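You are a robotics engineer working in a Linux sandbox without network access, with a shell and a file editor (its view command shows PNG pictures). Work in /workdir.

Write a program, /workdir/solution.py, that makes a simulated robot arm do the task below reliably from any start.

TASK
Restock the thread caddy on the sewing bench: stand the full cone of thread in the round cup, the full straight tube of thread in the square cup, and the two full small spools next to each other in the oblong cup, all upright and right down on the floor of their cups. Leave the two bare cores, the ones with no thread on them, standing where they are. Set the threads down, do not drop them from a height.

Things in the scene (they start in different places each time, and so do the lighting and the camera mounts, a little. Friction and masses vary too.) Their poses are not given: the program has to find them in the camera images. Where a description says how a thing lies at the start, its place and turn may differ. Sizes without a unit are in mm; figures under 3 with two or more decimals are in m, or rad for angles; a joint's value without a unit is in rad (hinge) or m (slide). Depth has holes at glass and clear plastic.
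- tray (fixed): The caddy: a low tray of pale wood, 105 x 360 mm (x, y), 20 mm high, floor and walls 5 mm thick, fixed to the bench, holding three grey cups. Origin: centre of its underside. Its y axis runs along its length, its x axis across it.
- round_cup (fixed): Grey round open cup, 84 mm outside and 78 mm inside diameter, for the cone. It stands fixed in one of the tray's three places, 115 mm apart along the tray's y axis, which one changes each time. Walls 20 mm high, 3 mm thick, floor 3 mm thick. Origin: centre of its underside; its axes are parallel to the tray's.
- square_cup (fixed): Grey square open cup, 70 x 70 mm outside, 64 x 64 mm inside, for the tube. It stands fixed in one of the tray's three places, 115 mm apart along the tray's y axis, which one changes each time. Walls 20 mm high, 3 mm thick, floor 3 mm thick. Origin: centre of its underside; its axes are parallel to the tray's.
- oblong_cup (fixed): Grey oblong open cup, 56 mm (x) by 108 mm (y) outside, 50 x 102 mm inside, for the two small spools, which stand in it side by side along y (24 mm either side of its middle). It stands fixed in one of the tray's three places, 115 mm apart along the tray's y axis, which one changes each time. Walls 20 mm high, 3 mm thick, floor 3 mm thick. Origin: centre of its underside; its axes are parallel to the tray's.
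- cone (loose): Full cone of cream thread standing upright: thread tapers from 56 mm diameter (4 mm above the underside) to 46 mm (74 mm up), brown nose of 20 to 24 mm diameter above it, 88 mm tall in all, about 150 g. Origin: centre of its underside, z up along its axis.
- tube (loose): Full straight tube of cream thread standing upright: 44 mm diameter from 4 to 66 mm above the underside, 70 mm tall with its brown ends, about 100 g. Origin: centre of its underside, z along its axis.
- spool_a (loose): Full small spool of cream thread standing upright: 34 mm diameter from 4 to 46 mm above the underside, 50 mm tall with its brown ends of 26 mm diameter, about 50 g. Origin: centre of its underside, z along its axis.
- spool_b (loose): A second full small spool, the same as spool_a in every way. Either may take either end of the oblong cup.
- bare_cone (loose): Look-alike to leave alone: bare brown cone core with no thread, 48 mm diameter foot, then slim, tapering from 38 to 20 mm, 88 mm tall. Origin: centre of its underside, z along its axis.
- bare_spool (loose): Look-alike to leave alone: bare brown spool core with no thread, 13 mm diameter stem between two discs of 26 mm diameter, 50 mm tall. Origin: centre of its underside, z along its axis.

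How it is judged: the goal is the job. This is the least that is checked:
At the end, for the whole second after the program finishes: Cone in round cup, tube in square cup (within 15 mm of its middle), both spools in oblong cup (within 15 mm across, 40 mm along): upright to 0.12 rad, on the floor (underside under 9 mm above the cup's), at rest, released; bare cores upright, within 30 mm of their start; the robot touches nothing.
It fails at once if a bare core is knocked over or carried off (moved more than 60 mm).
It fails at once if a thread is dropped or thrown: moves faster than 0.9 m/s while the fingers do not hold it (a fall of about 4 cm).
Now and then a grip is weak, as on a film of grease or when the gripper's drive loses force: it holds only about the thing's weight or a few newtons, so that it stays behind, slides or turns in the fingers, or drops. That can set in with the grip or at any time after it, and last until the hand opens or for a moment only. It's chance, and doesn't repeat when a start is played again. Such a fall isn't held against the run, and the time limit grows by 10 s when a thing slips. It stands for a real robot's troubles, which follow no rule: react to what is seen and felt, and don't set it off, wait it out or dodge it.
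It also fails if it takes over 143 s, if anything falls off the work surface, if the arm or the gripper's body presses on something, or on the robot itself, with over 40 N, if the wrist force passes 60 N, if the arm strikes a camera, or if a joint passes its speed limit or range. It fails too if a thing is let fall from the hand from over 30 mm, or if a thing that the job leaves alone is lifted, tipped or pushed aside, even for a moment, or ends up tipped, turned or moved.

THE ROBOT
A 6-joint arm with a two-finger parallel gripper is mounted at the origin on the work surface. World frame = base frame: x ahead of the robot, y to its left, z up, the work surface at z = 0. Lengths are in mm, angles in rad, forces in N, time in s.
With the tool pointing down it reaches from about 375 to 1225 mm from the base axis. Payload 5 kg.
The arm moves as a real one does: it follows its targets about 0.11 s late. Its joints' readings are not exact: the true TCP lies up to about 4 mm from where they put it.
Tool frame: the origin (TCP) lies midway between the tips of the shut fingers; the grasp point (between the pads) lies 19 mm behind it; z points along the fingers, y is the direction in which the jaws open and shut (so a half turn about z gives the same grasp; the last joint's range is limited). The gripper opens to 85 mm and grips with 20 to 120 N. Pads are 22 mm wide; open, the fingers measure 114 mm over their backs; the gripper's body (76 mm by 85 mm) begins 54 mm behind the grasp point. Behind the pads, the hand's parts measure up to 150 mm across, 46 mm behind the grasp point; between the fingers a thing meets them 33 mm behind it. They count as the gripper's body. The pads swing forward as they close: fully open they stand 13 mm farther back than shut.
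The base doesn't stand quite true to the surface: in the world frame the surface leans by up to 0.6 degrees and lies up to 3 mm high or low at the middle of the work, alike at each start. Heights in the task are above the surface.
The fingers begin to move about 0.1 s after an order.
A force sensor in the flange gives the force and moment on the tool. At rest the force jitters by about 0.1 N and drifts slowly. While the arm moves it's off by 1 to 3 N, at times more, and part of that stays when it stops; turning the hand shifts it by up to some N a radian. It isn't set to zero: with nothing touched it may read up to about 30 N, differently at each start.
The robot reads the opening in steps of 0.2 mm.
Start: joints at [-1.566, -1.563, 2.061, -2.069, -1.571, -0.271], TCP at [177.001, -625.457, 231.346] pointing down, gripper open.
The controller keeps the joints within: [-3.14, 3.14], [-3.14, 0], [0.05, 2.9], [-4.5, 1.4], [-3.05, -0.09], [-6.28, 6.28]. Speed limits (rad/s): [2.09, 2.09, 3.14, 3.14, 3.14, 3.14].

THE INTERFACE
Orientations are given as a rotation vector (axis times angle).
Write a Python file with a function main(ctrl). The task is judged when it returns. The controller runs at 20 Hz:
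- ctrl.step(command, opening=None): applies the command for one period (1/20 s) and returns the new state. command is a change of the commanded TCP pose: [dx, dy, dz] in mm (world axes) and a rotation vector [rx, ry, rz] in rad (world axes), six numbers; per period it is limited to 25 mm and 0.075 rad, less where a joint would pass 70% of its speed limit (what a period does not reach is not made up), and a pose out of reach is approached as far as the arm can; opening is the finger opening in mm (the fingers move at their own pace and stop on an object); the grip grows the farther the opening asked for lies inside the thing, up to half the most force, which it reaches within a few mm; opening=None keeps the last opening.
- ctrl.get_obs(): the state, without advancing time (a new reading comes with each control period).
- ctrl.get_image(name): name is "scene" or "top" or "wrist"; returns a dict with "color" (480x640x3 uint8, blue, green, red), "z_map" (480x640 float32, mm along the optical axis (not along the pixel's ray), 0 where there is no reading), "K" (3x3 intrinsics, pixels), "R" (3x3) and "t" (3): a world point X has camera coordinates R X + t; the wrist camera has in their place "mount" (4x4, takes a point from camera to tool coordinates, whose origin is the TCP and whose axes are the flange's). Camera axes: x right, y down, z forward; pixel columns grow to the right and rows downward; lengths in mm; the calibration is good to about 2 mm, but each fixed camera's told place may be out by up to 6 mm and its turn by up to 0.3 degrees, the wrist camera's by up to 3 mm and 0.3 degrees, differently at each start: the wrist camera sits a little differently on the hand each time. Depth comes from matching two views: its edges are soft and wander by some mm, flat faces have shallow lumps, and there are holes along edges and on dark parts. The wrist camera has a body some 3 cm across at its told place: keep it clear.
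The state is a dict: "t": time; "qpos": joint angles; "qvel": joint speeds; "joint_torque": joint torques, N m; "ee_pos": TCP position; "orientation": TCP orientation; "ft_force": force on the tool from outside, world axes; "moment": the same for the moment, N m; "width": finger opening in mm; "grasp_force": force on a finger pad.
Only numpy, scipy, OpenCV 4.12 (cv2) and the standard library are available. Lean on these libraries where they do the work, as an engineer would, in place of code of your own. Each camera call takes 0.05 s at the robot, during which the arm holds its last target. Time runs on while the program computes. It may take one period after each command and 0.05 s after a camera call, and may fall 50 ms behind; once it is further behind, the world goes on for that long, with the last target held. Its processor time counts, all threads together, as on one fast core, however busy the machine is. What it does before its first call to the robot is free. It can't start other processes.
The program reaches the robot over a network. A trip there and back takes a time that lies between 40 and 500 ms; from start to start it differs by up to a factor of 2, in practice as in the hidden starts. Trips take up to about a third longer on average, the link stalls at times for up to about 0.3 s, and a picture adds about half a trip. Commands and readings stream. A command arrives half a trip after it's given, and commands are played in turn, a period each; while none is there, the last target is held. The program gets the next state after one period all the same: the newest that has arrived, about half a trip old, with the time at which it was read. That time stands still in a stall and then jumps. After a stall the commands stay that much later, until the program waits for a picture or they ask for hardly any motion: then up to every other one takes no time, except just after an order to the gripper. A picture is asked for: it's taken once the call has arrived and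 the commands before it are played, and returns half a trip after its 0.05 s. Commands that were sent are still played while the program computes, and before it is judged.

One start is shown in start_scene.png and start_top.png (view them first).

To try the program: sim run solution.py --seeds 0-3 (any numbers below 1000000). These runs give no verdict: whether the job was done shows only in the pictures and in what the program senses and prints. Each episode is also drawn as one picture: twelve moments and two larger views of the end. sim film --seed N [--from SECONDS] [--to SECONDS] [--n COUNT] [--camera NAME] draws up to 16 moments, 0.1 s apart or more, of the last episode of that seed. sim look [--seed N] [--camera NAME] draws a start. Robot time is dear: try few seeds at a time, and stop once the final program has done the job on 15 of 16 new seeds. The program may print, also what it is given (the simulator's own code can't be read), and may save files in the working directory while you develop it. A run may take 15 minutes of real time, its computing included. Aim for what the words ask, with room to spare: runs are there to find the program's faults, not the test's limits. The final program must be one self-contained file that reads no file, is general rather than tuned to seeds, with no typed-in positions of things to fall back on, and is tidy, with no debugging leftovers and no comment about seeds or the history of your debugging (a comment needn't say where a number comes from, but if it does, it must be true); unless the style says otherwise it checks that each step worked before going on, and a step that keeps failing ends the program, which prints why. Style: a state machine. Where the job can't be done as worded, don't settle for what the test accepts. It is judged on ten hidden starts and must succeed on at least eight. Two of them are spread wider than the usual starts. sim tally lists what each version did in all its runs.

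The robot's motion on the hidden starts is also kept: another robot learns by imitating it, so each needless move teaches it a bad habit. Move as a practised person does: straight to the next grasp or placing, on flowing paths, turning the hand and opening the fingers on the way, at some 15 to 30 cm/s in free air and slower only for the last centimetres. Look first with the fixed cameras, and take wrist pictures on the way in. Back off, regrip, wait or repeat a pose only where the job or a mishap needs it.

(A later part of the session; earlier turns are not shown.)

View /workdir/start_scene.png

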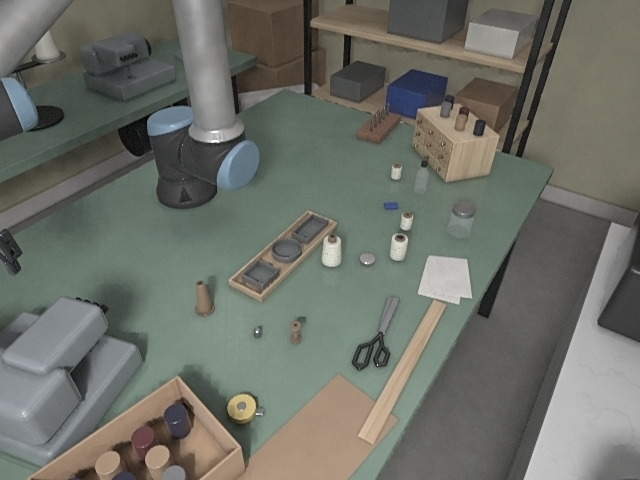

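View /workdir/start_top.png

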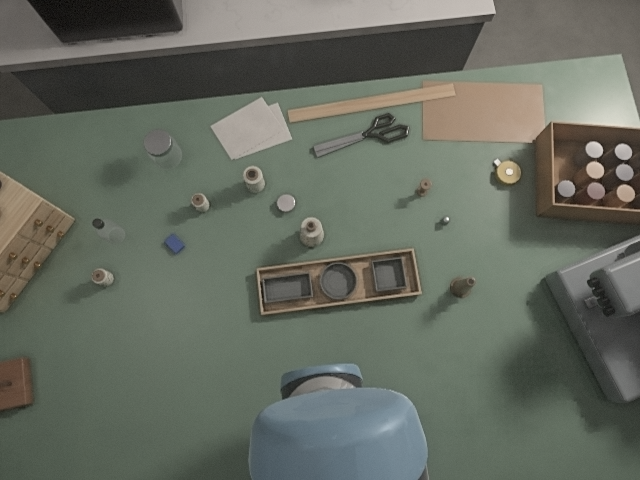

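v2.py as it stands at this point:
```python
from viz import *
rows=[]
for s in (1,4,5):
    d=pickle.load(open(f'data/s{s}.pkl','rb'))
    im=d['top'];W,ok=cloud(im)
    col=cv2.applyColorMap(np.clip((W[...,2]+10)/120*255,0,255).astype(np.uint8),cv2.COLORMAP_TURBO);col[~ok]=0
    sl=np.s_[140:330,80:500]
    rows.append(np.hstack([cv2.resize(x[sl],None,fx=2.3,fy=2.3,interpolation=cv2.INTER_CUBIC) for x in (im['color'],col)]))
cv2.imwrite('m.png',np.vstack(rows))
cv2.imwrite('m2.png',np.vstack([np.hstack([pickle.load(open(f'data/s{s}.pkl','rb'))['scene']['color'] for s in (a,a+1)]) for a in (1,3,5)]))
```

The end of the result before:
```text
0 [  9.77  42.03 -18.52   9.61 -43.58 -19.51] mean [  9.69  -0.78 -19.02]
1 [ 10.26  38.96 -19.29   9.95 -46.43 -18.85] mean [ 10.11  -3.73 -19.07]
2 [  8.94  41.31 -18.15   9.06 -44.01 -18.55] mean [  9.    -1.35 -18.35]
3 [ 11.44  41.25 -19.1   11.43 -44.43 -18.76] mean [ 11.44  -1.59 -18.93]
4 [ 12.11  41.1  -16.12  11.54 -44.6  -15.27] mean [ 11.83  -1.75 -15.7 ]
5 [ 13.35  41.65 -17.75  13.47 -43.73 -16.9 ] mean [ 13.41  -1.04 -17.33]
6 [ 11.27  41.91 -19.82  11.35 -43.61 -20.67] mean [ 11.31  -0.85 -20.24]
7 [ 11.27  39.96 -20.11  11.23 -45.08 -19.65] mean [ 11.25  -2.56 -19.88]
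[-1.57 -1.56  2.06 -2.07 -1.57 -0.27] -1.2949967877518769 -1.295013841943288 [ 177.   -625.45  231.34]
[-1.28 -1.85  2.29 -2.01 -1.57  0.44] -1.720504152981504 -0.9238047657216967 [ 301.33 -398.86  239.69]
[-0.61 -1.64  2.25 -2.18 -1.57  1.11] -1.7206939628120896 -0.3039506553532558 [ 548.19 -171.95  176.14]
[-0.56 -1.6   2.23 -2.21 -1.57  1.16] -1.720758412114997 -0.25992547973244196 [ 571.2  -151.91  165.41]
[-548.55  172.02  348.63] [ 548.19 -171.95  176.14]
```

```bash
cd /workdir; cat > solution.py <<'E'
"""Restock the thread caddy: cone, tube and two spools, each stood upright in its cup.

The fixed cameras give the layout. One wrist picture above each thread and one above its
cup give the exact poses, and the thread is set down by touch. A thread that slips out of
the fingers is searched for, stood up again if it has toppled, and fetched anew.

Lengths are in mm, angles in rad, forces in N, all in the robot's base frame.
"""
from collections import Counter, deque
from dataclasses import dataclass, field, replace
from enum import Enum
from functools import cached_property
from itertools import permutations

import cv2
import numpy as np
from scipy import ndimage
from scipy.optimize import least_squares
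from scipy.spatial.distance import cdist
from scipy.spatial.transform import Rotation

cv2.setNumThreads(1)

PERIOD = 0.05
UP = np.array([0.0, 0.0, 1.0])

# The caddy. Outlines are half sizes; a single number is a radius.
TRAY_OUTLINE, TRAY_WALL, TRAY_HEIGHT = (52.5, 180.0), 5.0, 20.0
CUP_OUTLINES = {"round": (42.0,), "square": (35.0, 35.0), "oblong": (28.0, 54.0)}
CUP_WALL, CUP_FLOOR, CUP_RIM = 3.0, 8.0, 25.0  # floor and rim: heights above the bench
CUP_PLACES = (-115.0, 0.0, 115.0)
SPOOL_SLOT = 24.0

# The hand.
FULL_OPENING = 85.0
PAD_HALF_WIDTH = 11.0
MAX_INSERTION = 43.0     # how far behind the TCP a thread may reach, short of the palm
GRIP_HEIGHT = 26.0       # fingertips this far above the underside stay clear of a cup's rim
JAW_SLACK = 22.0         # opening beyond a thread's diameter
MIN_REACH = 385.0
MAX_LEAN = 0.96          # of the hand from the vertical

# Motion.
TRAVEL_SPEED, TRAVEL_RAMP = 270.0, 0.6
NEAR_SPEED, NEAR_RAMP = 140.0, 0.45
TURN_LEVER = 230.0       # a radian of turn takes as long as this much travel
TOP_MARGIN, SIDE_MARGIN = 30.0, 20.0
AMPLE_CLEARANCE, MIN_CLEARANCE = 20.0, 4.0
TOUCH_FORCE, BUMP_FORCE, FIRM_GRIP = 4.0, 12.0, 25.0
TOUCH_LEAD = 0.8         # how far the target may run ahead of the arm when feeling for the floor

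# Colours as (log red/green, log blue/green), relative to those of the bench.
PALETTE = np.array([(0.0, 0.0), (0.135, 0.06), (0.28, -0.04), (0.125, 0.135)], np.float32)
BENCH, CREAM, BROWN, GREY = range(4)


class Failure(Exception):
    """A step keeps failing; the message says why."""


# ---------------------------------------------------------------------------- geometry

def unit(vector):
    return vector / np.linalg.norm(vector)


def about(axis, angle):
    return Rotation.from_euler(axis, angle)


def turn_onto(source, target):
    """The shortest rotation that takes one direction to another."""
    return Rotation.align_vectors([target], [source])[0]


def outline_distance(xy, outline):
    """Signed distance of points from a centred circle or rectangle."""
    if len(outline) == 1:
        return np.hypot(xy[..., 0], xy[..., 1]) - outline[0]
    return np.maximum(np.abs(xy[..., 0]) - outline[0], np.abs(xy[..., 1]) - outline[1])


def grid(xs, ys):
    return np.stack(np.meshgrid(xs, ys, indexing="ij"), axis=-1)


def thin(points, count):
    return points[::len(points) // count + 1]


@dataclass(frozen=True)
class Pose:
    pos: np.ndarray
    rot: Rotation

    @property
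    def forward(self):
        return self.rot.apply(UP)

    def apply(self, points):
        return self.rot.apply(points) + self.pos

    def inverse(self):
        return Pose(-self.rot.inv().apply(self.pos), self.rot.inv())

    def shifted(self, offset):
        return Pose(self.pos + offset, self.rot)


@dataclass(frozen=True)
class Kind:
    """A type of thread. Each part is a frustum (bottom z, top z, bottom radius, top radius)."""
    name: str
    cup: str
    count: int
    foot: tuple
    body: tuple
    head: tuple

    @property
    def height(self):
        return self.head[1]

    @property
    def radius(self):
        return self.body[2]

    @property
    def narrowest(self):
        """The least diameter of the thread body."""
        return 2 * self.body[3]

    @cached_property
    def surface(self):
        """Rings of points on the surface, about the underside's centre."""
        angles = np.linspace(0, 2 * np.pi, 20, endpoint=False)
        rings = [np.c_[r * np.cos(angles), r * np.sin(angles), np.full(len(angles), z)]
                 for z0, z1, r0, r1 in (self.foot, self.body, self.head)
                 for z, r in np.linspace((z0, r0), (z1, r1), 2 + int(z1 - z0) // 12)]
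        return np.vstack(rings)


CONE = Kind("cone", "round", 1, (0, 4, 24, 24), (4, 74, 28, 23), (74, 88, 12, 10))
TUBE = Kind("tube", "square", 1, (0, 4, 14, 14), (4, 66, 22, 22), (66, 70, 14, 14))
SPOOL = Kind("spool", "oblong", 2, (0, 4, 13, 13), (4, 46, 17, 17), (46, 50, 13, 13))


@dataclass(frozen=True)
class Thread:
    """A thread at a pose: the centre of its underside and its axis, pointing to its top."""
    kind: Kind
    base: np.ndarray
    axis: np.ndarray

    @classmethod
    def centred(cls, kind, centre, axis):
        return cls(kind, centre - axis * kind.height / 2, axis)

    @property
    def centre(self):
        return self.base + self.axis * self.kind.height / 2

    @property
    def tilt(self):
        return np.arccos(np.clip(self.axis[2], -1, 1))

    @property
    def surface(self):
        return turn_onto(UP, self.axis).apply(self.kind.surface) + self.base

    @property
    def spheres(self):
        """Rows (x, y, z, radius) that roughly fill the thread."""
        radius = self.kind.radius
        return np.array([[*(self.base + z * self.axis), radius]
                         for z in (radius, self.kind.height - radius)])

    def moved(self, pose):
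        return Thread(self.kind, pose.apply(self.base), pose.rot.apply(self.axis))

    def shifted(self, offset):
        return replace(self, base=self.base + offset)

    def distance(self, points, part=None):
        """Signed distance of points from a part, by default the thread body."""
        z0, z1, r0, r1 = part or self.kind.body
        offset = points - self.base
        z = offset @ self.axis
        rho = np.sqrt(np.maximum(np.einsum("ij,ij->i", offset, offset) - z * z, 0))
        radial = rho - np.interp(z, (z0, z1), (r0, r1))
        axial = np.abs(z - (z0 + z1) / 2) - (z1 - z0) / 2
        return (np.hypot(np.maximum(radial, 0), np.maximum(axial, 0))
                + np.minimum(np.maximum(radial, axial), 0))

    def end_distance(self, points):
        return np.minimum(self.distance(points, self.kind.foot),
                          self.distance(points, self.kind.head))


@dataclass(frozen=True)
class Caddy:
    """The tray's pose (origin on the bench) and each cup's place along it."""
    origin: np.ndarray
    yaw: float
    places: dict

    @property
    def pose(self):
        return Pose(self.origin, about("z", self.yaw))

    def floor_point(self, cup, along=0.0):
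        return self.pose.apply([0.0, self.places[cup] + along, CUP_FLOOR])

    def in_cup_frame(self, cup, point):
        return self.pose.inverse().apply(point) - [0.0, self.places[cup], CUP_FLOOR]

    def cup_distances(self, xy):
        """Signed distance of points, given in the tray's frame, from each cup's outside."""
        return [outline_distance(xy - (0.0, y), CUP_OUTLINES[cup]) for cup, y in self.places.items()]

    def wall_distance(self, xy):
        """Distance of points, given in the tray's frame, from the middle of the nearest wall."""
        walls = [d + CUP_WALL / 2 for d in self.cup_distances(xy)]
        return np.abs(walls + [outline_distance(xy, TRAY_OUTLINE) + TRAY_WALL / 2]).min(axis=0)

    @cached_property
    def rims(self):
        xy = grid(np.arange(-50, 51, 4.0), np.arange(-178, 179, 4.0)).reshape(-1, 2)
        xy = xy[self.wall_distance(xy) <= 2]
        of_cup = np.min(self.cup_distances(xy), axis=0) < 2
        return self.pose.apply(np.c_[xy, np.where(of_cup, CUP_RIM, TRAY_HEIGHT)])


# -------------------------------------------------------------------------- perception

class View:
    """A picture as world points, with their colour class and height above the bench."""

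    def __init__(self, image, camera, stride=1):
        self.camera = camera
        self.K = image["K"] / [[stride], [stride], [1]]
        colour = cv2.GaussianBlur(image["color"], (3, 3), 0)[::stride, ::stride]
        depth = np.ascontiguousarray(image["z_map"][::stride, ::stride])
        self.valid = depth > 0
        rows, cols = np.indices(depth.shape, np.float32)
        pixels = np.dstack([cols * depth, rows * depth, depth])
        to_world = np.c_[camera.rot.as_matrix() @ np.linalg.inv(self.K), camera.pos]
        self.points = cv2.transform(pixels, to_world)
        self.pixel_size = depth / self.K[0, 0]
        relief = cv2.morphologyEx(depth, cv2.MORPH_GRADIENT, np.ones((3, 3)))
        self.smooth = self.valid & (relief < 14 * self.pixel_size)

        blue, green, red = cv2.split(cv2.log(colour.astype(np.float32) + 1))
        redness, blueness = red - green, blue - green
        bench = self.valid & (redness < -0.04) & (np.abs(self.points[..., 2]) < 25)
        if bench.sum() < 300:
            raise Failure("the bench is not to be seen in a picture")
        self.plane = self.fit_plane(thin(self.points[bench], 1500))
        self.height = self.points[..., 2] - self.bench_z(self.points)
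        redness, blueness, brightness = (channel - np.median(thin(channel[bench], 1500))
                                         for channel in (redness, blueness, green))
        self.brightness = np.exp(brightness)
        self.colour = np.argmin([(redness - r) ** 2 + (blueness - b) ** 2 for r, b in PALETTE], axis=0)

    @classmethod
    def fixed(cls, image):
        return cls(image, Pose(image["t"], Rotation.from_matrix(image["R"])).inverse())

    @staticmethod
    def fit_plane(points):
        terms = np.c_[points[:, :2], np.ones(len(points))]
        plane = np.array([0, 0, np.median(points[:, 2])])
        for band in (10, 5, 3):
            near = np.abs(terms @ plane - points[:, 2]) < band
            plane = np.linalg.lstsq(terms[near], points[near, 2], rcond=None)[0]
        return plane

    def bench_z(self, points):
        return points[..., 0] * self.plane[0] + points[..., 1] * self.plane[1] + self.plane[2]

    def on_bench(self, xy, height=0.0):
        return np.concatenate([xy, self.bench_z(xy)[..., None] + height], axis=-1)

    def project(self, points):
        rays = self.camera.inverse().apply(points.reshape(-1, 3)) @ self.K.T
        return (rays[:, :2] / rays[:, 2:]).reshape(*points.shape[:-1], 2).astype(np.float32)

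    def silhouette(self, points):
        mask = np.zeros(self.valid.shape, np.uint8)
        cv2.fillConvexPoly(mask, cv2.convexHull(self.project(points).round().astype(np.int32)), 1)
        return mask > 0

    def raised(self, colour, least_brightness=0.0):
        return (self.smooth & (self.colour == colour) & (self.height > 6)
                & (self.brightness > least_brightness))

    @cached_property
    def cream_points(self):
        return self.points[self.raised(CREAM, 0.7)].astype(float)

    @cached_property
    def brown_points(self):
        return self.points[self.raised(BROWN)].astype(float)


def grown(mask, pixels):
    return cv2.dilate(mask.astype(np.uint8), np.ones((2 * pixels + 1,) * 2)) > 0


def find_caddy(view):
    """Match the caddy's colour pattern to the overhead view, mapped square onto the bench."""
    def pattern(xy, cups):
        """One channel each for bench, wood and cups, at points in the tray's frame."""
        tray = outline_distance(xy, TRAY_OUTLINE)
        cup = np.min(cups, axis=0) < 0
        return np.dstack([(tray > 0) & (tray < 12), (tray <= 0) & ~cup, cup]).astype(np.float32)

    def seen_at(xy):
        pixels = view.project(view.on_bench(xy, TRAY_HEIGHT - 2))
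        return cv2.remap(classes, pixels, None, cv2.INTER_LINEAR)

    neutral = (view.colour == GREY) | (view.colour == CREAM)
    classes = np.dstack([view.colour == BENCH, view.colour == BROWN, neutral]).astype(np.float32)
    classes[np.abs(view.height) > 35] = 0

    cell = 6.0
    area = grid(np.arange(150, 1050, cell), np.arange(-600, 600, cell))
    plan = seen_at(area)
    patch = grid(*[np.arange(-33, 34) * cell] * 2)
    matches = []
    for yaw in np.arange(-np.pi / 2, np.pi / 2, 0.1):
        xy = patch @ about("z", yaw).as_matrix()[:2, :2]
        template = pattern(xy, [outline_distance(xy - (0, y), (33, 42)) for y in CUP_PLACES])
        template /= template.sum(axis=(0, 1))
        _, score, _, (col, row) = cv2.minMaxLoc(cv2.matchTemplate(plan, template, cv2.TM_CCORR))
        matches.append((score, *area[row + 33, col + 33], yaw))
    rough = np.array(max(matches)[1:])

    local = grid(np.arange(-63, 64, 3.0), np.arange(-189, 190, 3.0))
    fits = []
    for order in permutations(CUP_OUTLINES):
        places = dict(zip(order, CUP_PLACES))
        template = pattern(local, Caddy(np.zeros(3), 0.0, places).cup_distances(local))
        fits.append((places, cv2.GaussianBlur(template, (0, 0), 1.0), template.any(axis=2)))

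    def misfit(pose, template, covered):
        seen = seen_at(local @ about("z", pose[2]).as_matrix()[:2, :2].T + pose[:2])
        return (cv2.GaussianBlur(seen, (0, 0), 1.0) - template)[covered].ravel()

    pose = rough
    for _ in range(2):
        places, *model = min(fits, key=lambda fit: np.square(misfit(pose, *fit[1:])).sum())
        scale = np.array([1, 1, 0.008])
        result = least_squares(lambda step: misfit(pose + (step - 10) * scale, *model),
                               np.full(3, 10.0), diff_step=0.05, max_nfev=8)
        pose = pose + (result.x - 10) * scale
    if np.mean(np.square(result.fun)) > 0.08:
        return None
    return Caddy(np.array([pose[0], pose[1], 0.0]), pose[2], places)


def refine_caddy(view, caddy):
    """Fit the caddy's walls to a wrist view; None if they do not match."""
    def distances(shift):
        turn = about("z", shift[2] / 100).as_matrix()[:2, :2]
        return caddy.wall_distance((walls - pivot - shift[:2]) @ turn + pivot)

    near_tall = grown(view.valid & (view.height > CUP_RIM + 6), 5)
    walls = view.points[view.valid & ~near_tall & (view.height > 15)].astype(float)
    walls = caddy.pose.inverse().apply(walls)[:, :2]
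    walls = thin(walls[outline_distance(walls, TRAY_OUTLINE) < 14], 400)
    if len(walls) < 60:
        return None
    pivot = walls.mean(axis=0)
    shifts = grid(*[np.arange(-14, 15, 2.0)] * 2).reshape(-1, 2)
    costs = np.minimum(caddy.wall_distance(thin(walls, 150) - shifts[:, None]), 5).mean(axis=1)
    start = np.r_[shifts[np.argmin(costs + 0.01 * np.linalg.norm(shifts, axis=1))], 0.0]
    shift = least_squares(lambda s: np.r_[distances(s), 0.1 * s], start,
                          loss="cauchy", f_scale=2.5, ftol=1e-4).x
    if np.mean(distances(shift) < 4) < 0.7:
        return None
    turn = about("z", shift[2] / 100)
    origin = caddy.pose.apply(np.r_[pivot + shift[:2], 0] - turn.apply(np.r_[pivot, 0]))
    origin[2] = view.bench_z(view.camera.pos)
    return Caddy(origin, caddy.yaw + shift[2] / 100, caddy.places)


def find_standing_threads(view):
    """The full threads in the overhead view: free-standing, cream, and of the right size."""
    height = cv2.GaussianBlur(np.where(view.valid, view.height, 0), (0, 0), 1.2)
    reach = np.hypot(view.points[..., 0], view.points[..., 1])
    within = view.valid & (reach > 320) & (reach < 1050)
    peaks = within & (height == ndimage.maximum_filter(height, 11)) & (height > 35) & (height < 105)
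    standing = within & (view.height > 12)
    points, heights = view.points[standing], view.height[standing]
    areas = np.square(view.pixel_size[standing])
    cream = ((view.colour == CREAM) & (view.brightness > 0.95))[standing]

    blobs = []
    for peak, level in sorted(zip(view.points[peaks], height[peaks]), key=lambda p: -p[1]):
        centre = peak[:2]
        for _ in range(3):
            spread = np.linalg.norm(points[:, :2] - centre, axis=1)
            crown = (spread < 30) & (heights > 0.75 * level)
            centre = points[crown, :2].mean(axis=0) if crown.any() else centre
        if crown.any() and all(np.linalg.norm(centre - blob[0]) > 35 for blob in blobs):
            blobs.append((centre, np.percentile(heights[crown], 90), areas[crown].sum(),
                          areas[cream & (spread < 34)].sum()))

    def mismatch(kind, blob):
        _, top, crown_area, cream_area = blob
        disc = np.pi * kind.radius ** 2
        return (((top - kind.height) / 8) ** 2 + (np.log(crown_area / disc) / 0.35) ** 2
                + (min(cream_area / disc - 0.3, 0) / 0.1) ** 2)

    threads = []
    for kind in (CONE, TUBE, SPOOL):
        blobs.sort(key=lambda blob: mismatch(kind, blob))
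        best, blobs = blobs[:kind.count], blobs[kind.count:]
        threads += [Thread(kind, np.r_[blob[0], 0.0], UP) for blob in best if mismatch(kind, blob) < 12]
    return threads


def find_clutter(views, caddy, threads, ceiling):
    """Tops (x, y, height) of all else on the bench. What is above the ceiling is the robot."""
    top, others = views[0], views[1:]
    tray = outline_distance(caddy.pose.inverse().apply(top.points.reshape(-1, 3)), TRAY_OUTLINE)
    known = grown(np.any([top.silhouette(t.surface + top.bench_z(t.base) * UP) for t in threads],
                         axis=0), 4)
    solid = top.smooth & (top.height > 7) & ~known & (tray.reshape(known.shape) > 8)
    glass = cv2.morphologyEx((~top.valid).astype(np.uint8), cv2.MORPH_OPEN, np.ones((6, 6)))
    lid = grown(glass, 10) & solid
    tops = np.dstack([top.points[..., :2], top.height])
    points = [tops[solid]]
    points += [tops[lid] + (12 * np.cos(a), 12 * np.sin(a), 0) for a in np.arange(8) * np.pi / 4]
    points += [view.points[view.smooth & (view.height > 120)] for view in others]
    points = np.vstack(points)
    reach = np.hypot(points[:, 0], points[:, 1])
    points = points[(reach > 310) & (reach < 1100) & (points[:, 2] < ceiling)]
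    points = points[np.argsort(-points[:, 2])]
    cells = np.round(points[:, :2] / 6) @ (1, 1000)
    return points[np.unique(cells, return_index=True)[1]].astype(float)


def find_free_spots(view):
    """Points (x, y) with plain, empty bench all round them."""
    plain = (view.colour == BENCH) & (np.abs(view.height) < 8)
    plain = cv2.medianBlur(plain.astype(np.uint8), 5) > 0
    spots = view.points[::10, ::10][(~grown(~plain, 14) & view.valid)[::10, ::10]][:, :2]
    reach = np.linalg.norm(spots, axis=1)
    return spots[(reach > 450) & (reach < 850) & (spots[:, 0] > 250)].astype(float)


def fit_thread(view, guesses):
    """Fit a thread to a wrist view from each guess in turn; None if no fit is convincing."""
    first = guesses[0]
    reach = first.kind.height / 2 + 40
    cream, brown = (points[np.linalg.norm(points - first.centre, axis=1) < reach]
                    for points in (view.cream_points, view.brown_points))
    best, best_support = None, 0
    for thread in guesses:
        for gate, loss in ((22, "soft_l1"), (5, "cauchy")):
            thread = adjust_thread(thread, thin(cream[thread.distance(cream) < gate], 250),
                                   thin(brown[thread.end_distance(brown) < gate / 2], 80), loss)
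        body, ends = thread.distance(cream), thread.end_distance(brown)
        support = np.sum(np.abs(body) < 1.8) + np.sum(np.abs(ends) < 1.8)
        share = support / max(np.sum(body < 12) + np.sum(ends < 1.8), 1)
        pixel = np.linalg.norm(thread.centre - view.camera.pos) / view.K[0, 0]
        if share > 0.75 and support * pixel ** 2 > thread.kind.radius ** 2 and support > best_support:
            best, best_support = thread, support
            if thread.axis @ first.axis > 0.99 and share > 0.92 and np.sum(np.abs(ends) < 1.8) > 30:
                break
    return best


def adjust_thread(thread, cream, brown, loss):
    """Least-squares pose of a thread from points on its body and on its ends."""
    if len(cream) < 20:
        return thread
    across = turn_onto(UP, thread.axis).as_matrix()[:, :2] / 30

    def at(change):
        return Thread.centred(thread.kind, thread.centre + change[:3],
                              unit(thread.axis + across @ change[3:]))

    def residuals(change):
        moved = at(change)
        return np.r_[moved.distance(cream), moved.end_distance(brown), 0.02 * change]

    return at(least_squares(residuals, np.zeros(5), loss=loss, ftol=2e-3, max_nfev=25).x)


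def guesses_around(kind, centre):
    """Poses of a thread that may have come to rest any way up."""
    axes = [UP] + [(about("z", heading) * about("y", tilt)).apply(UP)
                   for tilt, count in ((np.pi / 2, 8), (np.pi / 4, 4), (np.pi, 1))
                   for heading in np.arange(count) * 2 * np.pi / count]
    return [Thread.centred(kind, centre, axis) for axis in axes]


def right_way_up(view, thread):
    """Point a tube's or spool's axis at its top, the end with the dark bore, if an end is seen."""
    if thread.kind is CONE:
        return thread
    sight = unit(view.camera.pos - thread.centre)
    outward = thread.axis * np.sign(thread.axis @ sight)
    middle = thread.centre + outward * thread.kind.height / 2
    angles = np.arange(12) * np.pi / 6
    rim = turn_onto(UP, outward).apply(np.c_[np.cos(angles), np.sin(angles), np.zeros(12)])
    face = view.silhouette(middle + rim * 0.9 * thread.kind.head[3])
    hub = view.silhouette(middle + rim * 0.45 * thread.kind.head[3])
    brown = face & (view.colour == BROWN)
    if outward @ unit(view.camera.pos - middle) < 0.25 or brown.sum() < max(0.3 * face.sum(), 20):
        return thread
    bore = np.percentile(view.brightness[hub], 15) < 0.75 * np.median(view.brightness[brown])
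    return Thread.centred(thread.kind, thread.centre, outward if bore else -outward)


def cream_patches(view, known):
    """Middles of the raised cream patches that are not part of a known thread."""
    mask = view.raised(CREAM, 0.8) & (view.height > 12) & (view.height < 125)
    for thread in known:
        mask[mask] = thread.distance(view.points[mask]) > 12
    labels, count = ndimage.label(grown(mask, 1))
    labels[~mask] = 0
    areas = ndimage.sum_labels(np.square(view.pixel_size), labels, np.arange(1, count + 1))
    return [np.median(view.points[labels == i + 1], axis=0).astype(float)
            for i in np.flatnonzero(areas > 200)]


# ---------------------------------------------------------------------------- planning

def hand_spheres(opening):
    """Rows (x, y, z, radius) in the tool frame that cover fingers, body, camera and wrist."""
    back = 13 * (opening / FULL_OPENING) ** 2.5
    half = opening / 2
    spheres = [(68, 0, -142, 28), (0, 0, -190, 55), (0, 0, -290, 80)]
    for side in (-1, 1):
        spheres += [(x, side * (half + 7), -back - depth, 7.5)
                    for x in (-5.5, 5.5) for depth in (6.5, 19, 32)]
        spheres += [(0, side * (half + 12), -back - 50, 16),
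                    (0, side * (32 + 0.6 * half), -68, 19), (0, side * 48, -88, 24)]
        spheres += [(x, side * 20, -97, 24) for x in (-16, 16)]
    return np.array(spheres, float)


def placed(spheres, pose):
    """The spheres at a tool pose, with one more for the wrist joint next to the forearm."""
    wrist = pose.apply([0, 0, -290.0])
    inward, forward = -unit(wrist * (1, 1, 0)), pose.forward
    joint = wrist + 120 * unit(inward - forward * (inward @ forward))
    return np.vstack([pose.apply(spheres[:, :3]), joint]), np.r_[spheres[:, 3], 90]


class Obstacles:
    """The bench and what is on it, as columns that reach up to the given points."""

    def __init__(self, tops, bench_z):
        self.tops, self.bench_z = tops, bench_z

    def near(self, centres, radii, margin):
        """The columns that come within the margin of the spheres' bounding box."""
        reach = radii[:, None] + margin
        low, high = (centres - reach).min(axis=0), (centres + reach).max(axis=0)
        return self.tops[np.all(self.tops > low, axis=1) & np.all(self.tops[:, :2] < high[:2], axis=1)]

    def clearance(self, spheres, pose):
        """The least gap between the spheres and anything else, up to an ample one."""
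        centres, radii = placed(spheres, pose)
        gaps = centres[:, 2] - radii - self.bench_z
        for group in (radii < 50, radii >= 50):
            tops = self.near(centres[group], radii[group], AMPLE_CLEARANCE)
            above = np.maximum(centres[group, 2:] - tops[:, 2], 0)
            distances = np.sqrt(cdist(centres[group, :2], tops[:, :2], "sqeuclidean") + above ** 2)
            gaps[group] = np.minimum(gaps[group], distances.min(axis=1, initial=np.inf) - radii[group])
        return min(gaps.min(), AMPLE_CLEARANCE)

    def safe_height(self, spheres, pose):
        """The lowest TCP height, no lower than the pose's, at which the spheres pass over all."""
        centres, radii = placed(spheres, pose)
        below = np.full(len(radii), self.bench_z, float)
        for group in (radii < 50, radii >= 50):
            tops = self.near(centres[group], radii[group], TOP_MARGIN)
            under = cdist(centres[group, :2], tops[:, :2]) < radii[group, None] + SIDE_MARGIN
            below[group] = np.where(under, tops[:, 2], self.bench_z).max(axis=1, initial=self.bench_z)
        return pose.pos[2] + max(np.max(below + TOP_MARGIN + radii - centres[:, 2]), 0)

    def route(self, spheres, start, goal):
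        """Waypoints (x, y, z, share of the turn) of a taut path over the obstacles."""
        turn = (goal.rot * start.rot.inv()).as_rotvec()
        length = np.linalg.norm(goal.pos[:2] - start.pos[:2]) + TURN_LEVER * np.linalg.norm(turn)
        shares = np.linspace(0, 1, 2 + int(length / 25))
        line = start.pos + np.outer(shares, goal.pos - start.pos)
        reach = np.linalg.norm(line[:, :2], axis=1)
        line[:, :2] *= np.maximum(min(MIN_REACH + 15, reach[0], reach[-1]) / reach, 1)[:, None]
        line[:, 2] = min(start.pos[2], goal.pos[2])
        line[0, 2], line[-1, 2] = start.pos[2], goal.pos[2] + min(25, length / 4)
        heights = np.array([self.safe_height(spheres, Pose(pos, Rotation.from_rotvec(s * turn) * start.rot))
                            for s, pos in zip(shares, line)])
        for i in range(len(shares) - 1):
            slope = np.max((heights[i + 1:] - heights[i]) / (shares[i + 1:] - shares[i]))
            heights[i + 1] = heights[i] + slope * (shares[i + 1] - shares[i])
        return np.vstack([np.c_[line[:, :2], heights, shares], [*goal.pos, 1]])


def reachable(pose):
    wrist = pose.apply([0, 0, -290.0])
    return -pose.forward[2] > np.cos(MAX_LEAN) and np.hypot(*wrist[:2]) > MIN_REACH - 15


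def grasp_options(thread):
    """Yield (pose, angle between fingers and thread axis, extra cost) of each way to grip it.

    Straight down the axis it can go into its cup. At 45 degrees it can be stood up, and at
    larger angles it can only be laid down where there is more room.
    """
    kind, axis = thread.kind, thread.axis
    frame = about("z", np.arctan2(axis[1], axis[0])) * about("y", thread.tilt)
    surface = thread.surface - thread.base
    slants = (0,) if thread.tilt < 0.2 else (0, 45, -45, 90, -90, 135, -135)
    for slant in np.radians(slants):
        for roll in np.arange(24) * np.pi / 12:
            rot = frame * Rotation.from_euler("ZXY", (roll, np.pi, slant))
            forward = rot.apply(UP)
            if -forward[2] < np.cos(MAX_LEAN):
                continue
            jaw_lean = abs(rot.apply([0, 1, 0])[2])
            for beyond in (0,) if slant == 0 else (13, 9, 5):
                along = GRIP_HEIGHT if slant == 0 else kind.height / 2
                excess = np.max((along * axis - surface) @ forward) + beyond - MAX_INSERTION
                if excess > 0 and abs(np.cos(slant)) > 0.5:
                    along += excess / np.cos(slant)
                cost = 6 * abs(slant) + 8 * jaw_lean + (0.15 * (13 - beyond) if slant else 0)
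                yield Pose(thread.base + along * axis + beyond * forward, rot), abs(slant), cost


def setting_options(held, point, axis):
    """Yield tool poses that put the held thread's lowest part on a point, its axis as given."""
    rot = turn_onto(held.axis, axis)
    offset = np.r_[rot.apply(held.centre)[:2], rot.apply(held.surface)[:, 2].min()]
    for heading in np.arange(24) * np.pi / 12:
        turn = about("z", heading)
        yield Pose(point - turn.apply(offset), turn * rot)


# ------------------------------------------------------------------------------ motion

class Arm:
    """Streams smooth motion to the controller and takes wrist pictures."""

    def __init__(self, ctrl):
        self.ctrl = ctrl
        self.state = ctrl.get_obs()
        self.target = self.measured
        self.sent = deque([self.target] * 3, maxlen=3)
        self.opening = FULL_OPENING
        self.camera_error = np.zeros(3)

    @property
    def measured(self):
        return Pose(np.array(self.state["ee_pos"]), Rotation.from_rotvec(self.state["orientation"]))

    @property
    def force(self):
        return np.array(self.state["ft_force"])

    def step(self, pose=None):
        pose = pose or self.target
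        command = np.r_[pose.pos - self.target.pos, (pose.rot * self.target.rot.inv()).as_rotvec()]
        self.state = self.ctrl.step(command, self.opening)
        self.target = pose
        self.sent.append(pose)

    def hold(self, seconds, until=lambda: False):
        """Stand still for a time, or until the condition is met; returns whether it is."""
        for _ in range(round(seconds / PERIOD)):
            if until():
                return True
            self.step()
        return until()

    def glide(self, waypoints, rot, speed, ramp, opening=None, opening_at=0.5, until=lambda: False):
        """Follow waypoints (x, y, z, share of the turn to rot), with corners and ends eased.

        The opening is ordered at a share of the way. Returns False if cut short by the condition.
        """
        start = self.target
        turn = (rot * start.rot.inv()).as_rotvec()
        knots = np.vstack([[*start.pos, 0], waypoints])
        legs = np.diff(knots, axis=0) * (1, 1, 1, TURN_LEVER * np.linalg.norm(turn))
        distance = np.r_[0, np.cumsum(np.linalg.norm(legs, axis=1) + 1e-6)]
        marks = np.linspace(0, distance[-1], 2 + int(distance[-1] / (speed * PERIOD)))
        window = np.hanning(round(ramp / PERIOD) + 1)[1:-1]
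        moves = np.column_stack([np.convolve(np.diff(np.interp(marks, distance, column)),
                                             window / window.sum()) for column in knots.T])
        for i, point in enumerate(knots[0] + np.cumsum(moves, axis=0)):
            if opening is not None and i >= opening_at * len(moves):
                self.opening = opening
            self.step(Pose(point[:3], Rotation.from_rotvec(point[3] * turn) * start.rot))
            if until():
                return False
        return True

    def close_in(self, goal, **options):
        """The last centimetres: line up with the goal first, then go on along the fingers."""
        depth = (goal.pos - self.target.pos) @ goal.forward
        lined_up = goal.pos - goal.forward * max(depth - 8, 0)
        return self.glide([[*lined_up, 1], [*goal.pos, 1]], goal.rot, NEAR_SPEED, NEAR_RAMP, **options)

    def brake(self):
        move = self.sent[-1].pos - self.sent[-2].pos
        for share in (0.8, 0.55, 0.3, 0.1, 0.0, 0.0):
            self.step(self.target.shifted(share * move))

    def back_off(self, distance):
        """Take the load off after a bump, then withdraw along the fingers."""
        self.step(self.target.shifted(np.clip(self.measured.pos - self.target.pos, -14, 14)))
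        goal = self.target.pos - distance * self.target.forward
        self.glide([[*goal, 1]], self.target.rot, NEAR_SPEED, NEAR_RAMP)

    def feel_down(self, free_force, depth):
        """Creep down until something bears the load, at most by the depth; returns whether it did.

        The target never runs far ahead of the arm, which bounds the force however late the
        readings come.
        """
        lowest = self.target.pos[2] - depth
        for _ in range(round((0.6 + depth / 2) / PERIOD)):
            z, actual = self.target.pos[2], self.measured.pos[2]
            if self.force[2] - free_force[2] > TOUCH_FORCE:
                self.step(self.target.shifted(UP * max(actual - 0.1 - z, 0)))
                return True
            self.step(self.target.shifted(UP * np.clip(max(actual - TOUCH_LEAD, lowest) - z, -0.4, 0)))
        return False

    def look(self):
        """A wrist view, and the tool pose it was taken from: the arm runs two periods late."""
        image = self.ctrl.get_image("wrist")
        self.state = self.ctrl.get_obs()
        if np.linalg.norm(self.measured.pos - self.target.pos) > 3:
            self.hold(0.5)
            self.target = self.measured
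            self.sent.extend([self.target] * 3)
            image = self.ctrl.get_image("wrist")
        tool, mount = self.sent[0], image["mount"]
        self.sent.extend([self.target] * 3)
        camera = Pose(tool.apply(mount[:3, 3] - self.camera_error),
                      tool.rot * Rotation.from_matrix(mount[:3, :3]))
        return View(image, camera, stride=2), tool

    def calibrate_camera(self, view, tool):
        """Find the wrist camera's sideways error from where it sees the two open pads."""
        x, y, z = tool.inverse().apply(view.points[view.smooth]).T
        pads = (z > -45) & (z < -25) & (np.abs(x) < 20) & (np.abs(np.abs(y) - 45) < 15)
        left, right = pads & (y > 0), pads & (y < 0)
        if min(left.sum(), right.sum()) > 50:
            error = (np.percentile(x[pads], 90) - PAD_HALF_WIDTH,
                     (np.percentile(y[left], 30) + np.percentile(y[right], 70)) / 2, 0)
            self.camera_error += np.clip(error, -5, 5)

    def turning_cost(self, pose):
        """How far the hand must turn to a pose, and more if that winds up the last joint."""
        turn = (pose.rot * self.target.rot.inv()).as_rotvec()
        swing = np.arctan2(pose.pos[1], pose.pos[0]) - np.arctan2(self.target.pos[1], self.target.pos[0])
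        last_joint = self.state["qpos"][5] + swing - turn[2]
        return np.linalg.norm(turn) + 10 * max(abs(last_joint) - 4.2, 0)


# ----------------------------------------------------------------------------- the job

class State(Enum):
    SURVEY = "find the caddy and the threads with the fixed cameras"
    CHOOSE = "pick the next thread"
    APPROACH = "go above the thread and measure it"
    GRASP = "grip the thread"
    CARRY = "take the thread to its place"
    ALIGN = "measure the held thread and its place"
    SET_DOWN = "lower the thread until it touches"
    RELEASE = "let go and see that the thread stands"
    SEARCH = "find a thread that has gone astray"
    WITHDRAW = "lift the hand clear"
    DONE = "done"


@dataclass(eq=False)
class Item:
    """What is known of one of the four threads."""
    thread: Thread
    done: bool = False
    astray: bool = False    # it has slipped or been disturbed, so it may lie any way up
    visits: Counter = field(default_factory=Counter)


class Job:
    VISIT_LIMITS = {State.APPROACH: 14, State.GRASP: 7, State.ALIGN: 10, State.SEARCH: 12}

    def __init__(self, ctrl):
        self.ctrl = ctrl
        self.arm = Arm(ctrl)
        self.home = self.arm.target
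        self.surveys = 0
        self.trouble = "none noticed"
        self.items = []
        self.caddy = self.clutter = self.free_spots = None
        self.bench_z = 0.0
        self.registered = False     # whether the survey has been shifted to agree with the wrist camera
        self.item = None            # the one being worked on
        self.grasp, self.slant = None, 0.0
        self.held = None            # the thread in the tool frame
        self.slot = self.spot = None    # its destination: a place along its cup, or on the bench
        self.setting = None         # tool pose at which it will touch down
        self.searched = []

    def run(self):
        handlers = {State.SURVEY: self.survey, State.CHOOSE: self.choose, State.APPROACH: self.approach,
                    State.GRASP: self.grip, State.CARRY: self.carry, State.ALIGN: self.align,
                    State.SET_DOWN: self.set_down, State.RELEASE: self.release,
                    State.SEARCH: self.search, State.WITHDRAW: self.withdraw}
        state = State.SURVEY
        while state is not State.DONE:
            if state in self.VISIT_LIMITS:
                self.item.visits[state] += 1
                if self.item.visits[state] > self.VISIT_LIMITS[state]:
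                    raise Failure(f"cannot {state.value} ({self.kind.name}); last trouble: {self.trouble}")
            state = handlers[state]()

    # States

    def survey(self):
        self.surveys += 1
        top = View.fixed(self.ctrl.get_image("top"))
        self.caddy, threads = find_caddy(top), find_standing_threads(top)
        if self.caddy is None or len(threads) < 4:
            if self.surveys == 4:
                raise Failure("the caddy is not to be found" if self.caddy is None else
                              f"of the threads only {[t.kind.name for t in threads]} are to be found")
            return State.SURVEY
        wrist, tool = self.arm.look()
        self.arm.calibrate_camera(wrist, tool)
        self.clutter = find_clutter([top, wrist], self.caddy, threads, ceiling=self.home.pos[2] - 5)
        self.free_spots = find_free_spots(top)
        self.items = [Item(thread) for thread in threads]
        return State.CHOOSE

    def choose(self):
        """Threads gone astray come first, then the nearest that there is room to grip."""
        waiting = [item for item in self.items if not item.done]
        if not waiting:
            return State.WITHDRAW
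        waiting.sort(key=lambda item: (not item.astray,
                                       np.linalg.norm(item.thread.base - self.arm.target.pos)))
        roomy = (item for item in waiting if item.astray or self.plan_grasp(item)[2] > 12)
        self.item = next(roomy, waiting[0])
        return State.APPROACH

    def approach(self):
        item, expected = self.item, self.item.thread
        grasp, _, _ = self.plan_grasp(item)
        if grasp is None:
            raise Failure(f"the {self.kind.name} lies where the hand cannot reach it")
        depth = np.max((grasp.pos - expected.surface) @ grasp.forward)
        stand_off = depth + 22 if expected.tilt < 0.2 else 100
        self.travel(grasp.shifted(-stand_off * grasp.forward), self.jaw_opening)

        view, _ = self.arm.look()
        if not self.measure(item, view):
            return self.lose("is not where it was expected")
        if not self.registered:
            self.register(item.thread.base - expected.base)
        if item.done:
            return State.CHOOSE
        if item.astray and np.linalg.norm(item.thread.base - expected.base) > 8:
            self.trouble = "it has not come to rest"
            return State.APPROACH
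        self.grasp, self.slant, room = self.plan_grasp(item)
        if room < MIN_CLEARANCE:
            self.trouble = "there is no room for the fingers"
            return State.APPROACH
        turn = (self.grasp.rot * self.arm.target.rot.inv()).magnitude()
        return State.GRASP if turn < 0.4 else State.APPROACH

    def grip(self):
        arm, kind = self.arm, self.kind
        free_force = arm.force
        if not arm.close_in(self.grasp, until=lambda: self.bumped(free_force)):
            arm.back_off(30)
            self.item.astray = True
            return self.report("was bumped by the fingers", State.APPROACH)
        arm.opening = kind.narrowest - 7
        firm = arm.hold(1.2, until=lambda: arm.state["grasp_force"] > FIRM_GRIP)
        if not firm or not kind.narrowest - 4.5 < arm.state["width"] < 2 * kind.radius + 4:
            self.open_jaws()
            return self.report("is not firmly gripped", State.APPROACH)
        held = self.item.thread.moved(self.grasp.inverse())
        self.held = held.shifted((0, -held.centre[1], 0))
        return State.CARRY

    def carry(self):
        self.plan_destination()
        lift = CUP_RIM - CUP_FLOOR + 35 if self.spot is None else 35
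        if not self.travel(self.setting.shifted(lift * UP), until=self.hand_is_empty):
            self.arm.brake()
            return self.lose("slipped out of the fingers")
        return State.ALIGN

    def align(self):
        view, tool = self.arm.look()
        held = self.held
        slid = [held.shifted(tool.rot.inv().apply(-drop * UP)) for drop in (0, 12, 24)]
        turned = [held.moved(Pose(np.zeros(3), about("y", angle))) for angle in (-0.6, 0.6)]
        thread = fit_thread(view, [guess.moved(tool) for guess in slid + turned])
        if self.hand_is_empty() or (thread is None and self.arm.state["grasp_force"] < 0.3):
            return self.lose("slipped out of the fingers")
        if thread is None:
            return self.report("cannot be made out in the hand", State.ALIGN)
        self.held = thread.moved(tool.inverse())

        if self.spot is None:
            caddy = refine_caddy(view, self.caddy)
            if caddy is None:
                return self.report("is above a cup that cannot be made out", State.ALIGN)
            self.caddy = caddy
            point = caddy.floor_point(self.kind.cup, self.slot)
        else:
            point = self.spot
        self.bench_z = view.bench_z(point)
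        point = np.r_[point[:2], self.bench_z + (CUP_FLOOR if self.spot is None else 0)]

        if self.held.axis @ held.axis < np.cos(0.3):
            self.slant = np.arccos(-self.held.axis[2])
            return self.report("has turned in the fingers", State.CARRY)
        upright = self.slant < 1.05
        correction = turn_onto(thread.axis, UP if upright else unit(thread.axis * (1, 1, 0)))
        rot = tool.rot if correction.magnitude() < 0.04 else correction * tool.rot
        lowest = rot.apply(self.held.surface)[:, 2].min()
        self.setting = Pose(point - np.r_[rot.apply(self.held.centre)[:2], lowest], rot)
        return State.SET_DOWN

    def set_down(self):
        arm = self.arm
        free_force, grip, width = arm.force, arm.state["grasp_force"], arm.state["width"]

        def slipping():
            return arm.state["grasp_force"] < grip / 2 - 1 or abs(arm.state["width"] - width) > 0.7

        gap = 1.0 if self.spot is None else 3.0
        above = self.setting.shifted(gap * UP)
        waypoints = [[*above.pos[:2], max(arm.target.pos[2] - 8, above.pos[2]), 1], [*above.pos, 1]]
        if not arm.glide(waypoints, above.rot, NEAR_SPEED, NEAR_RAMP,
                         until=lambda: slipping() or self.bumped(free_force)):
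            arm.back_off(8)
            return self.report("slipped or touched on the way down", State.ALIGN)
        if not arm.feel_down(free_force, gap + 3):
            self.report("was not felt to touch down; the grip may be weak", State.RELEASE)
        return State.RELEASE

    def release(self):
        item = self.item
        item.thread, self.held = self.held.moved(self.arm.target), None
        self.open_jaws()
        view, _ = self.arm.look()
        if not self.measure(item, view):
            return self.lose("did not stay where it was put")
        if self.spot is None and not item.done:
            item.astray = True
            self.report("does not stand properly in its cup", State.CHOOSE)
        return State.CHOOSE

    def search(self):
        """Look from here; failing that, move to where a camera shows cream, or to a better view."""
        item, arm = self.item, self.arm
        others = [other.thread for other in self.items if other is not item]
        last_seen = item.thread.centre

        def strays(view):
            patches = [patch for patch in cream_patches(view, others) if not self.is_clutter(patch)]
            return sorted(patches, key=lambda patch: np.linalg.norm(patch - last_seen))

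        view, _ = arm.look()
        for patch in strays(view)[:2]:
            centre = patch + 0.7 * self.kind.radius * unit(patch - view.camera.pos)
            if self.measure(item, view, guesses_around(self.kind, centre)):
                self.recheck_neighbours(last_seen, view)
                return State.CHOOSE

        for camera in ("wrist", "scene", "top"):
            seen = view if camera == "wrist" else View.fixed(self.ctrl.get_image(camera))
            for patch in strays(seen):
                if all(np.linalg.norm(patch - tried) > 30 for tried in self.searched):
                    self.searched.append(patch)
                    self.travel(self.lookout(patch, 140), FULL_OPENING)
                    return State.SEARCH
        self.searched = []
        is_high = 200 < arm.target.pos[2] and np.linalg.norm(arm.target.pos - self.home.pos) > 20
        self.travel(self.home if is_high else self.lookout(last_seen, 260), FULL_OPENING)
        return State.SEARCH

    def withdraw(self):
        arm = self.arm
        height = self.obstacles().safe_height(hand_spheres(arm.opening), arm.target)
        arm.glide([[*arm.target.pos[:2], height + 15, 1]], arm.target.rot, TRAVEL_SPEED, TRAVEL_RAMP)
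        return State.DONE

    # Senses

    @property
    def kind(self):
        return self.item.thread.kind

    def hand_is_empty(self):
        return self.arm.state["width"] < self.kind.narrowest - 4.5 and self.arm.state["grasp_force"] < 3

    def bumped(self, free_force):
        return np.linalg.norm(self.arm.force - free_force) > BUMP_FORCE

    def measure(self, item, view, guesses=None):
        """Update a free thread's pose from a wrist view; returns whether it was found."""
        thread = fit_thread(view, guesses or [item.thread])
        if thread is None:
            return False
        bench_z = view.bench_z(thread.centre)
        if not -5 < thread.surface[:, 2].min() - bench_z < (CUP_RIM + 20 if item.astray else CUP_FLOOR + 5):
            return False
        if guesses and thread.kind is not CONE and thread.axis[2] < 0:
            thread = Thread.centred(thread.kind, thread.centre, -thread.axis)
        if item.astray:
            thread = right_way_up(view, thread)
        if thread.tilt < 0.08:
            thread = Thread.centred(thread.kind, thread.centre, UP)
        self.bench_z = bench_z
        item.thread = thread
        item.done = self.is_in_place(item)
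        return True

    def is_in_place(self, item):
        """Upright on its cup's floor; a spool must also leave room for the other."""
        thread = item.thread
        cup = thread.kind.cup
        offset = self.caddy.in_cup_frame(cup, thread.base)
        inside = outline_distance(offset, CUP_OUTLINES[cup]) < -(CUP_WALL + thread.kind.radius - 4)
        leaves_room = thread.kind is not SPOOL or abs(offset[1]) > SPOOL_SLOT - 6 or self.taken_slots(item)
        on_floor = abs(thread.base[2] - self.bench_z - CUP_FLOOR) < 4
        return bool(thread.tilt < 0.08 and inside and on_floor and leaves_room)

    def is_clutter(self, point):
        tall = self.clutter[self.clutter[:, 2] > point[2] - 10]
        return np.hypot(*point[:2]) < 330 or np.any(np.linalg.norm(tall[:, :2] - point[:2], axis=1) < 10)

    def register(self, offset):
        """Shift all that the overhead camera saw by its error, as shown by the wrist camera."""
        offset = offset * (1, 1, 0)
        self.clutter = self.clutter + offset
        self.free_spots = self.free_spots + offset[:2]
        self.caddy = replace(self.caddy, origin=self.caddy.origin + offset + self.bench_z * UP)
        for item in self.items:
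            if item is not self.item:
                item.thread = item.thread.shifted(offset + self.bench_z * UP)
        self.registered = True

    def recheck_neighbours(self, fell_from, view):
        """A falling thread may have knocked others; those not seen to be in place get another look."""
        for other in self.items:
            gaps = [np.linalg.norm((other.thread.centre - point)[:2])
                    for point in (fell_from, self.item.thread.centre)]
            if other is not self.item and other.done and min(gaps) < 110 and not self.measure(other, view):
                other.done = False

    # Plans

    @property
    def jaw_opening(self):
        return 2 * self.kind.radius + JAW_SLACK

    def obstacles(self, without=None):
        threads = [item.thread.surface for item in self.items if item is not without]
        return Obstacles(np.vstack([self.clutter + self.bench_z * UP, self.caddy.rims, *threads]),
                         self.bench_z)

    def taken_slots(self, item):
        return [np.copysign(SPOOL_SLOT, self.caddy.in_cup_frame("oblong", other.thread.base)[1])
                for other in self.items if other is not item and other.done and other.thread.kind is SPOOL]

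    def best_pose(self, options, spheres, obstacles):
        """Of (pose, extra cost, tag) options, the (pose, tag, clearance) of least turn and most room."""
        ranked = sorted(((cost + self.arm.turning_cost(pose), pose, tag)
                         for pose, cost, tag in options if reachable(pose)), key=lambda option: option[0])
        best, least = (None, None, -np.inf), np.inf
        for cost, pose, tag in ranked:
            if cost >= least:
                break
            room = obstacles.clearance(spheres, pose)
            if room > 0 and pose.forward[2] > -0.95:
                room = min(room, obstacles.clearance(spheres, pose.shifted(-35 * pose.forward)))
            cost += 0.25 * (AMPLE_CLEARANCE - room) + 5 * max(MIN_CLEARANCE + 1.5 - room, 0)
            if cost < least:
                best, least = (pose, tag, room), cost
        return best

    def plan_grasp(self, item):
        options = ((pose, cost, slant) for pose, slant, cost in grasp_options(item.thread))
        spheres = hand_spheres(2 * item.thread.kind.radius + JAW_SLACK)
        return self.best_pose(options, spheres, self.obstacles(without=item))

    def plan_destination(self):
        """The thread's cup if it hangs about straight down the fingers, else a free spot of bench."""
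        obstacles = self.obstacles(without=self.item)
        spheres = hand_spheres(self.jaw_opening)
        here = self.arm.target.pos
        if self.slant < 0.3:
            slots = {-SPOOL_SLOT, SPOOL_SLOT} - set(self.taken_slots(self.item)) if self.kind is SPOOL else {0}
            points = {slot: self.caddy.floor_point(self.kind.cup, slot) for slot in slots}
            options = ((pose, np.linalg.norm(point - here) / 200, slot) for slot, point in points.items()
                       for pose in setting_options(self.held, point, UP))
            self.spot = None
            self.setting, self.slot, room = self.best_pose(options, spheres, obstacles)
        else:
            upright = self.slant < 1.05
            spots = self.free_spots[np.argsort(np.linalg.norm(self.free_spots - here[:2], axis=1))[:200]]
            gaps = cdist(spots, obstacles.tops[:, :2]).min(axis=1)
            spots = thin(spots[gaps > min(55 if upright else 85, np.percentile(gaps, 90))][:40], 10)
            points = np.c_[spots, np.full(len(spots), self.bench_z)]
            axis = UP if upright else np.array([1.0, 0.0, 0.0])
            options = ((pose, np.linalg.norm(point - here) / 150
                        + 3 * abs(pose.rot.apply(self.held.axis)[:2] @ unit(point[:2])), point)
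                       for point in points for pose in setting_options(self.held, point, axis))
            self.setting, self.spot, room = self.best_pose(options, spheres, obstacles)
        if room < MIN_CLEARANCE / 2:
            raise Failure(f"there is no room to set the {self.kind.name} down")

    def lookout(self, point, height):
        """A pose above a point with the fingers straight down."""
        rot = self.arm.target.rot
        xy = point[:2] * max(1, MIN_REACH / np.hypot(*point[:2]))
        pose = Pose(np.r_[xy, height], turn_onto(rot.apply(UP), -UP) * rot)
        safe = self.obstacles(without=self.item).safe_height(hand_spheres(FULL_OPENING), pose)
        return pose.shifted((safe - height) * UP)

    # Actions

    def travel(self, goal, opening=None, until=lambda: False):
        arm = self.arm
        spheres = hand_spheres(max(arm.state["width"], opening or 0))
        if self.held is not None:
            spheres = np.vstack([spheres, self.held.spheres])
        obstacles = self.obstacles(without=None if self.held is None else self.item)
        return arm.glide(obstacles.route(spheres, arm.target, goal), goal.rot,
                         TRAVEL_SPEED, TRAVEL_RAMP, opening=opening, until=until)

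    def open_jaws(self):
        arm = self.arm
        arm.opening = self.jaw_opening
        if not arm.hold(1.5, until=lambda: arm.state["width"] > 2 * self.kind.radius + 2):
            raise Failure("the fingers do not open")

    def report(self, trouble, next_state):
        self.trouble = f"it {trouble}"
        print(f"{self.arm.state['t']:.1f} s: the {self.kind.name} {trouble}")
        return next_state

    def lose(self, trouble):
        """Give up on knowing where the thread is, and get the hand ready to look for it."""
        item, arm = self.item, self.arm
        if self.held is not None:
            item.thread, self.held = self.held.moved(arm.target), None
            item.thread = item.thread.shifted((self.bench_z - item.thread.surface[:, 2].min()) * UP)
            arm.opening = FULL_OPENING
        item.astray, item.done = True, False
        self.searched = []
        self.report(trouble, State.SEARCH)
        goal = self.lookout(arm.target.pos, max(arm.target.pos[2], 130))
        arm.glide([[*arm.target.pos[:2], goal.pos[2], 0], [*goal.pos, 1]], goal.rot,
                  TRAVEL_SPEED, TRAVEL_RAMP, opening=FULL_OPENING, opening_at=0.6)
        return State.SEARCH


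def main(ctrl):
    try:
        Job(ctrl).run()
        print("The caddy is restocked.")
    except Failure as failure:
        print(f"Stopped: {failure}")
E
cat > t1.py <<'E'
import pickle,time,numpy as np,cv2,glob,sys
from solution import *
np.set_printoptions(precision=2,suppress=True,linewidth=160)
t=[]
for s in range(8):
    d=pickle.load(open(f'data/s{s}.pkl','rb'))
    t0=time.process_time();v=View.fixed(d['top']);t1=time.process_time();c=find_caddy(v);t2=time.process_time();th=find_standing_threads(v);t3=time.process_time()
    cl=find_clutter([v],c,th,226);fs=find_free_spots(v);t4=time.process_time()
    print(s,np.diff([t0,t1,t2,t3,t4]),c,[(x.kind.name,x.base[:2].round()) for x in th],len(cl),len(fs))
    a=cv2.resize(d['top']['color'],None,fx=2,fy=2)
    def dots(P,col):
        P=P.copy();P[:,2]+=v.bench_z(P)
        for p in v.project(P)*2+.5: cv2.circle(a,tuple(p.round().astype(int)),1,col,-1)
    dots(c.rims,(0,0,255));dots(cl,(255,255,0));dots(np.c_[fs,0*fs[:,0]],(0,255,0))
    for x in th:dots(x.surface,(255,0,255))
    t.append(a[150:750])
cv2.imwrite('m.png',cv2.resize(np.vstack([np.hstack(t[i:i+2]) for i in (0,2,4,6)]),None,fx=.78,fy=.78,interpolation=cv2.INTER_AREA))
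E
OMP_NUM_THREADS=1 python3 t1.py
```

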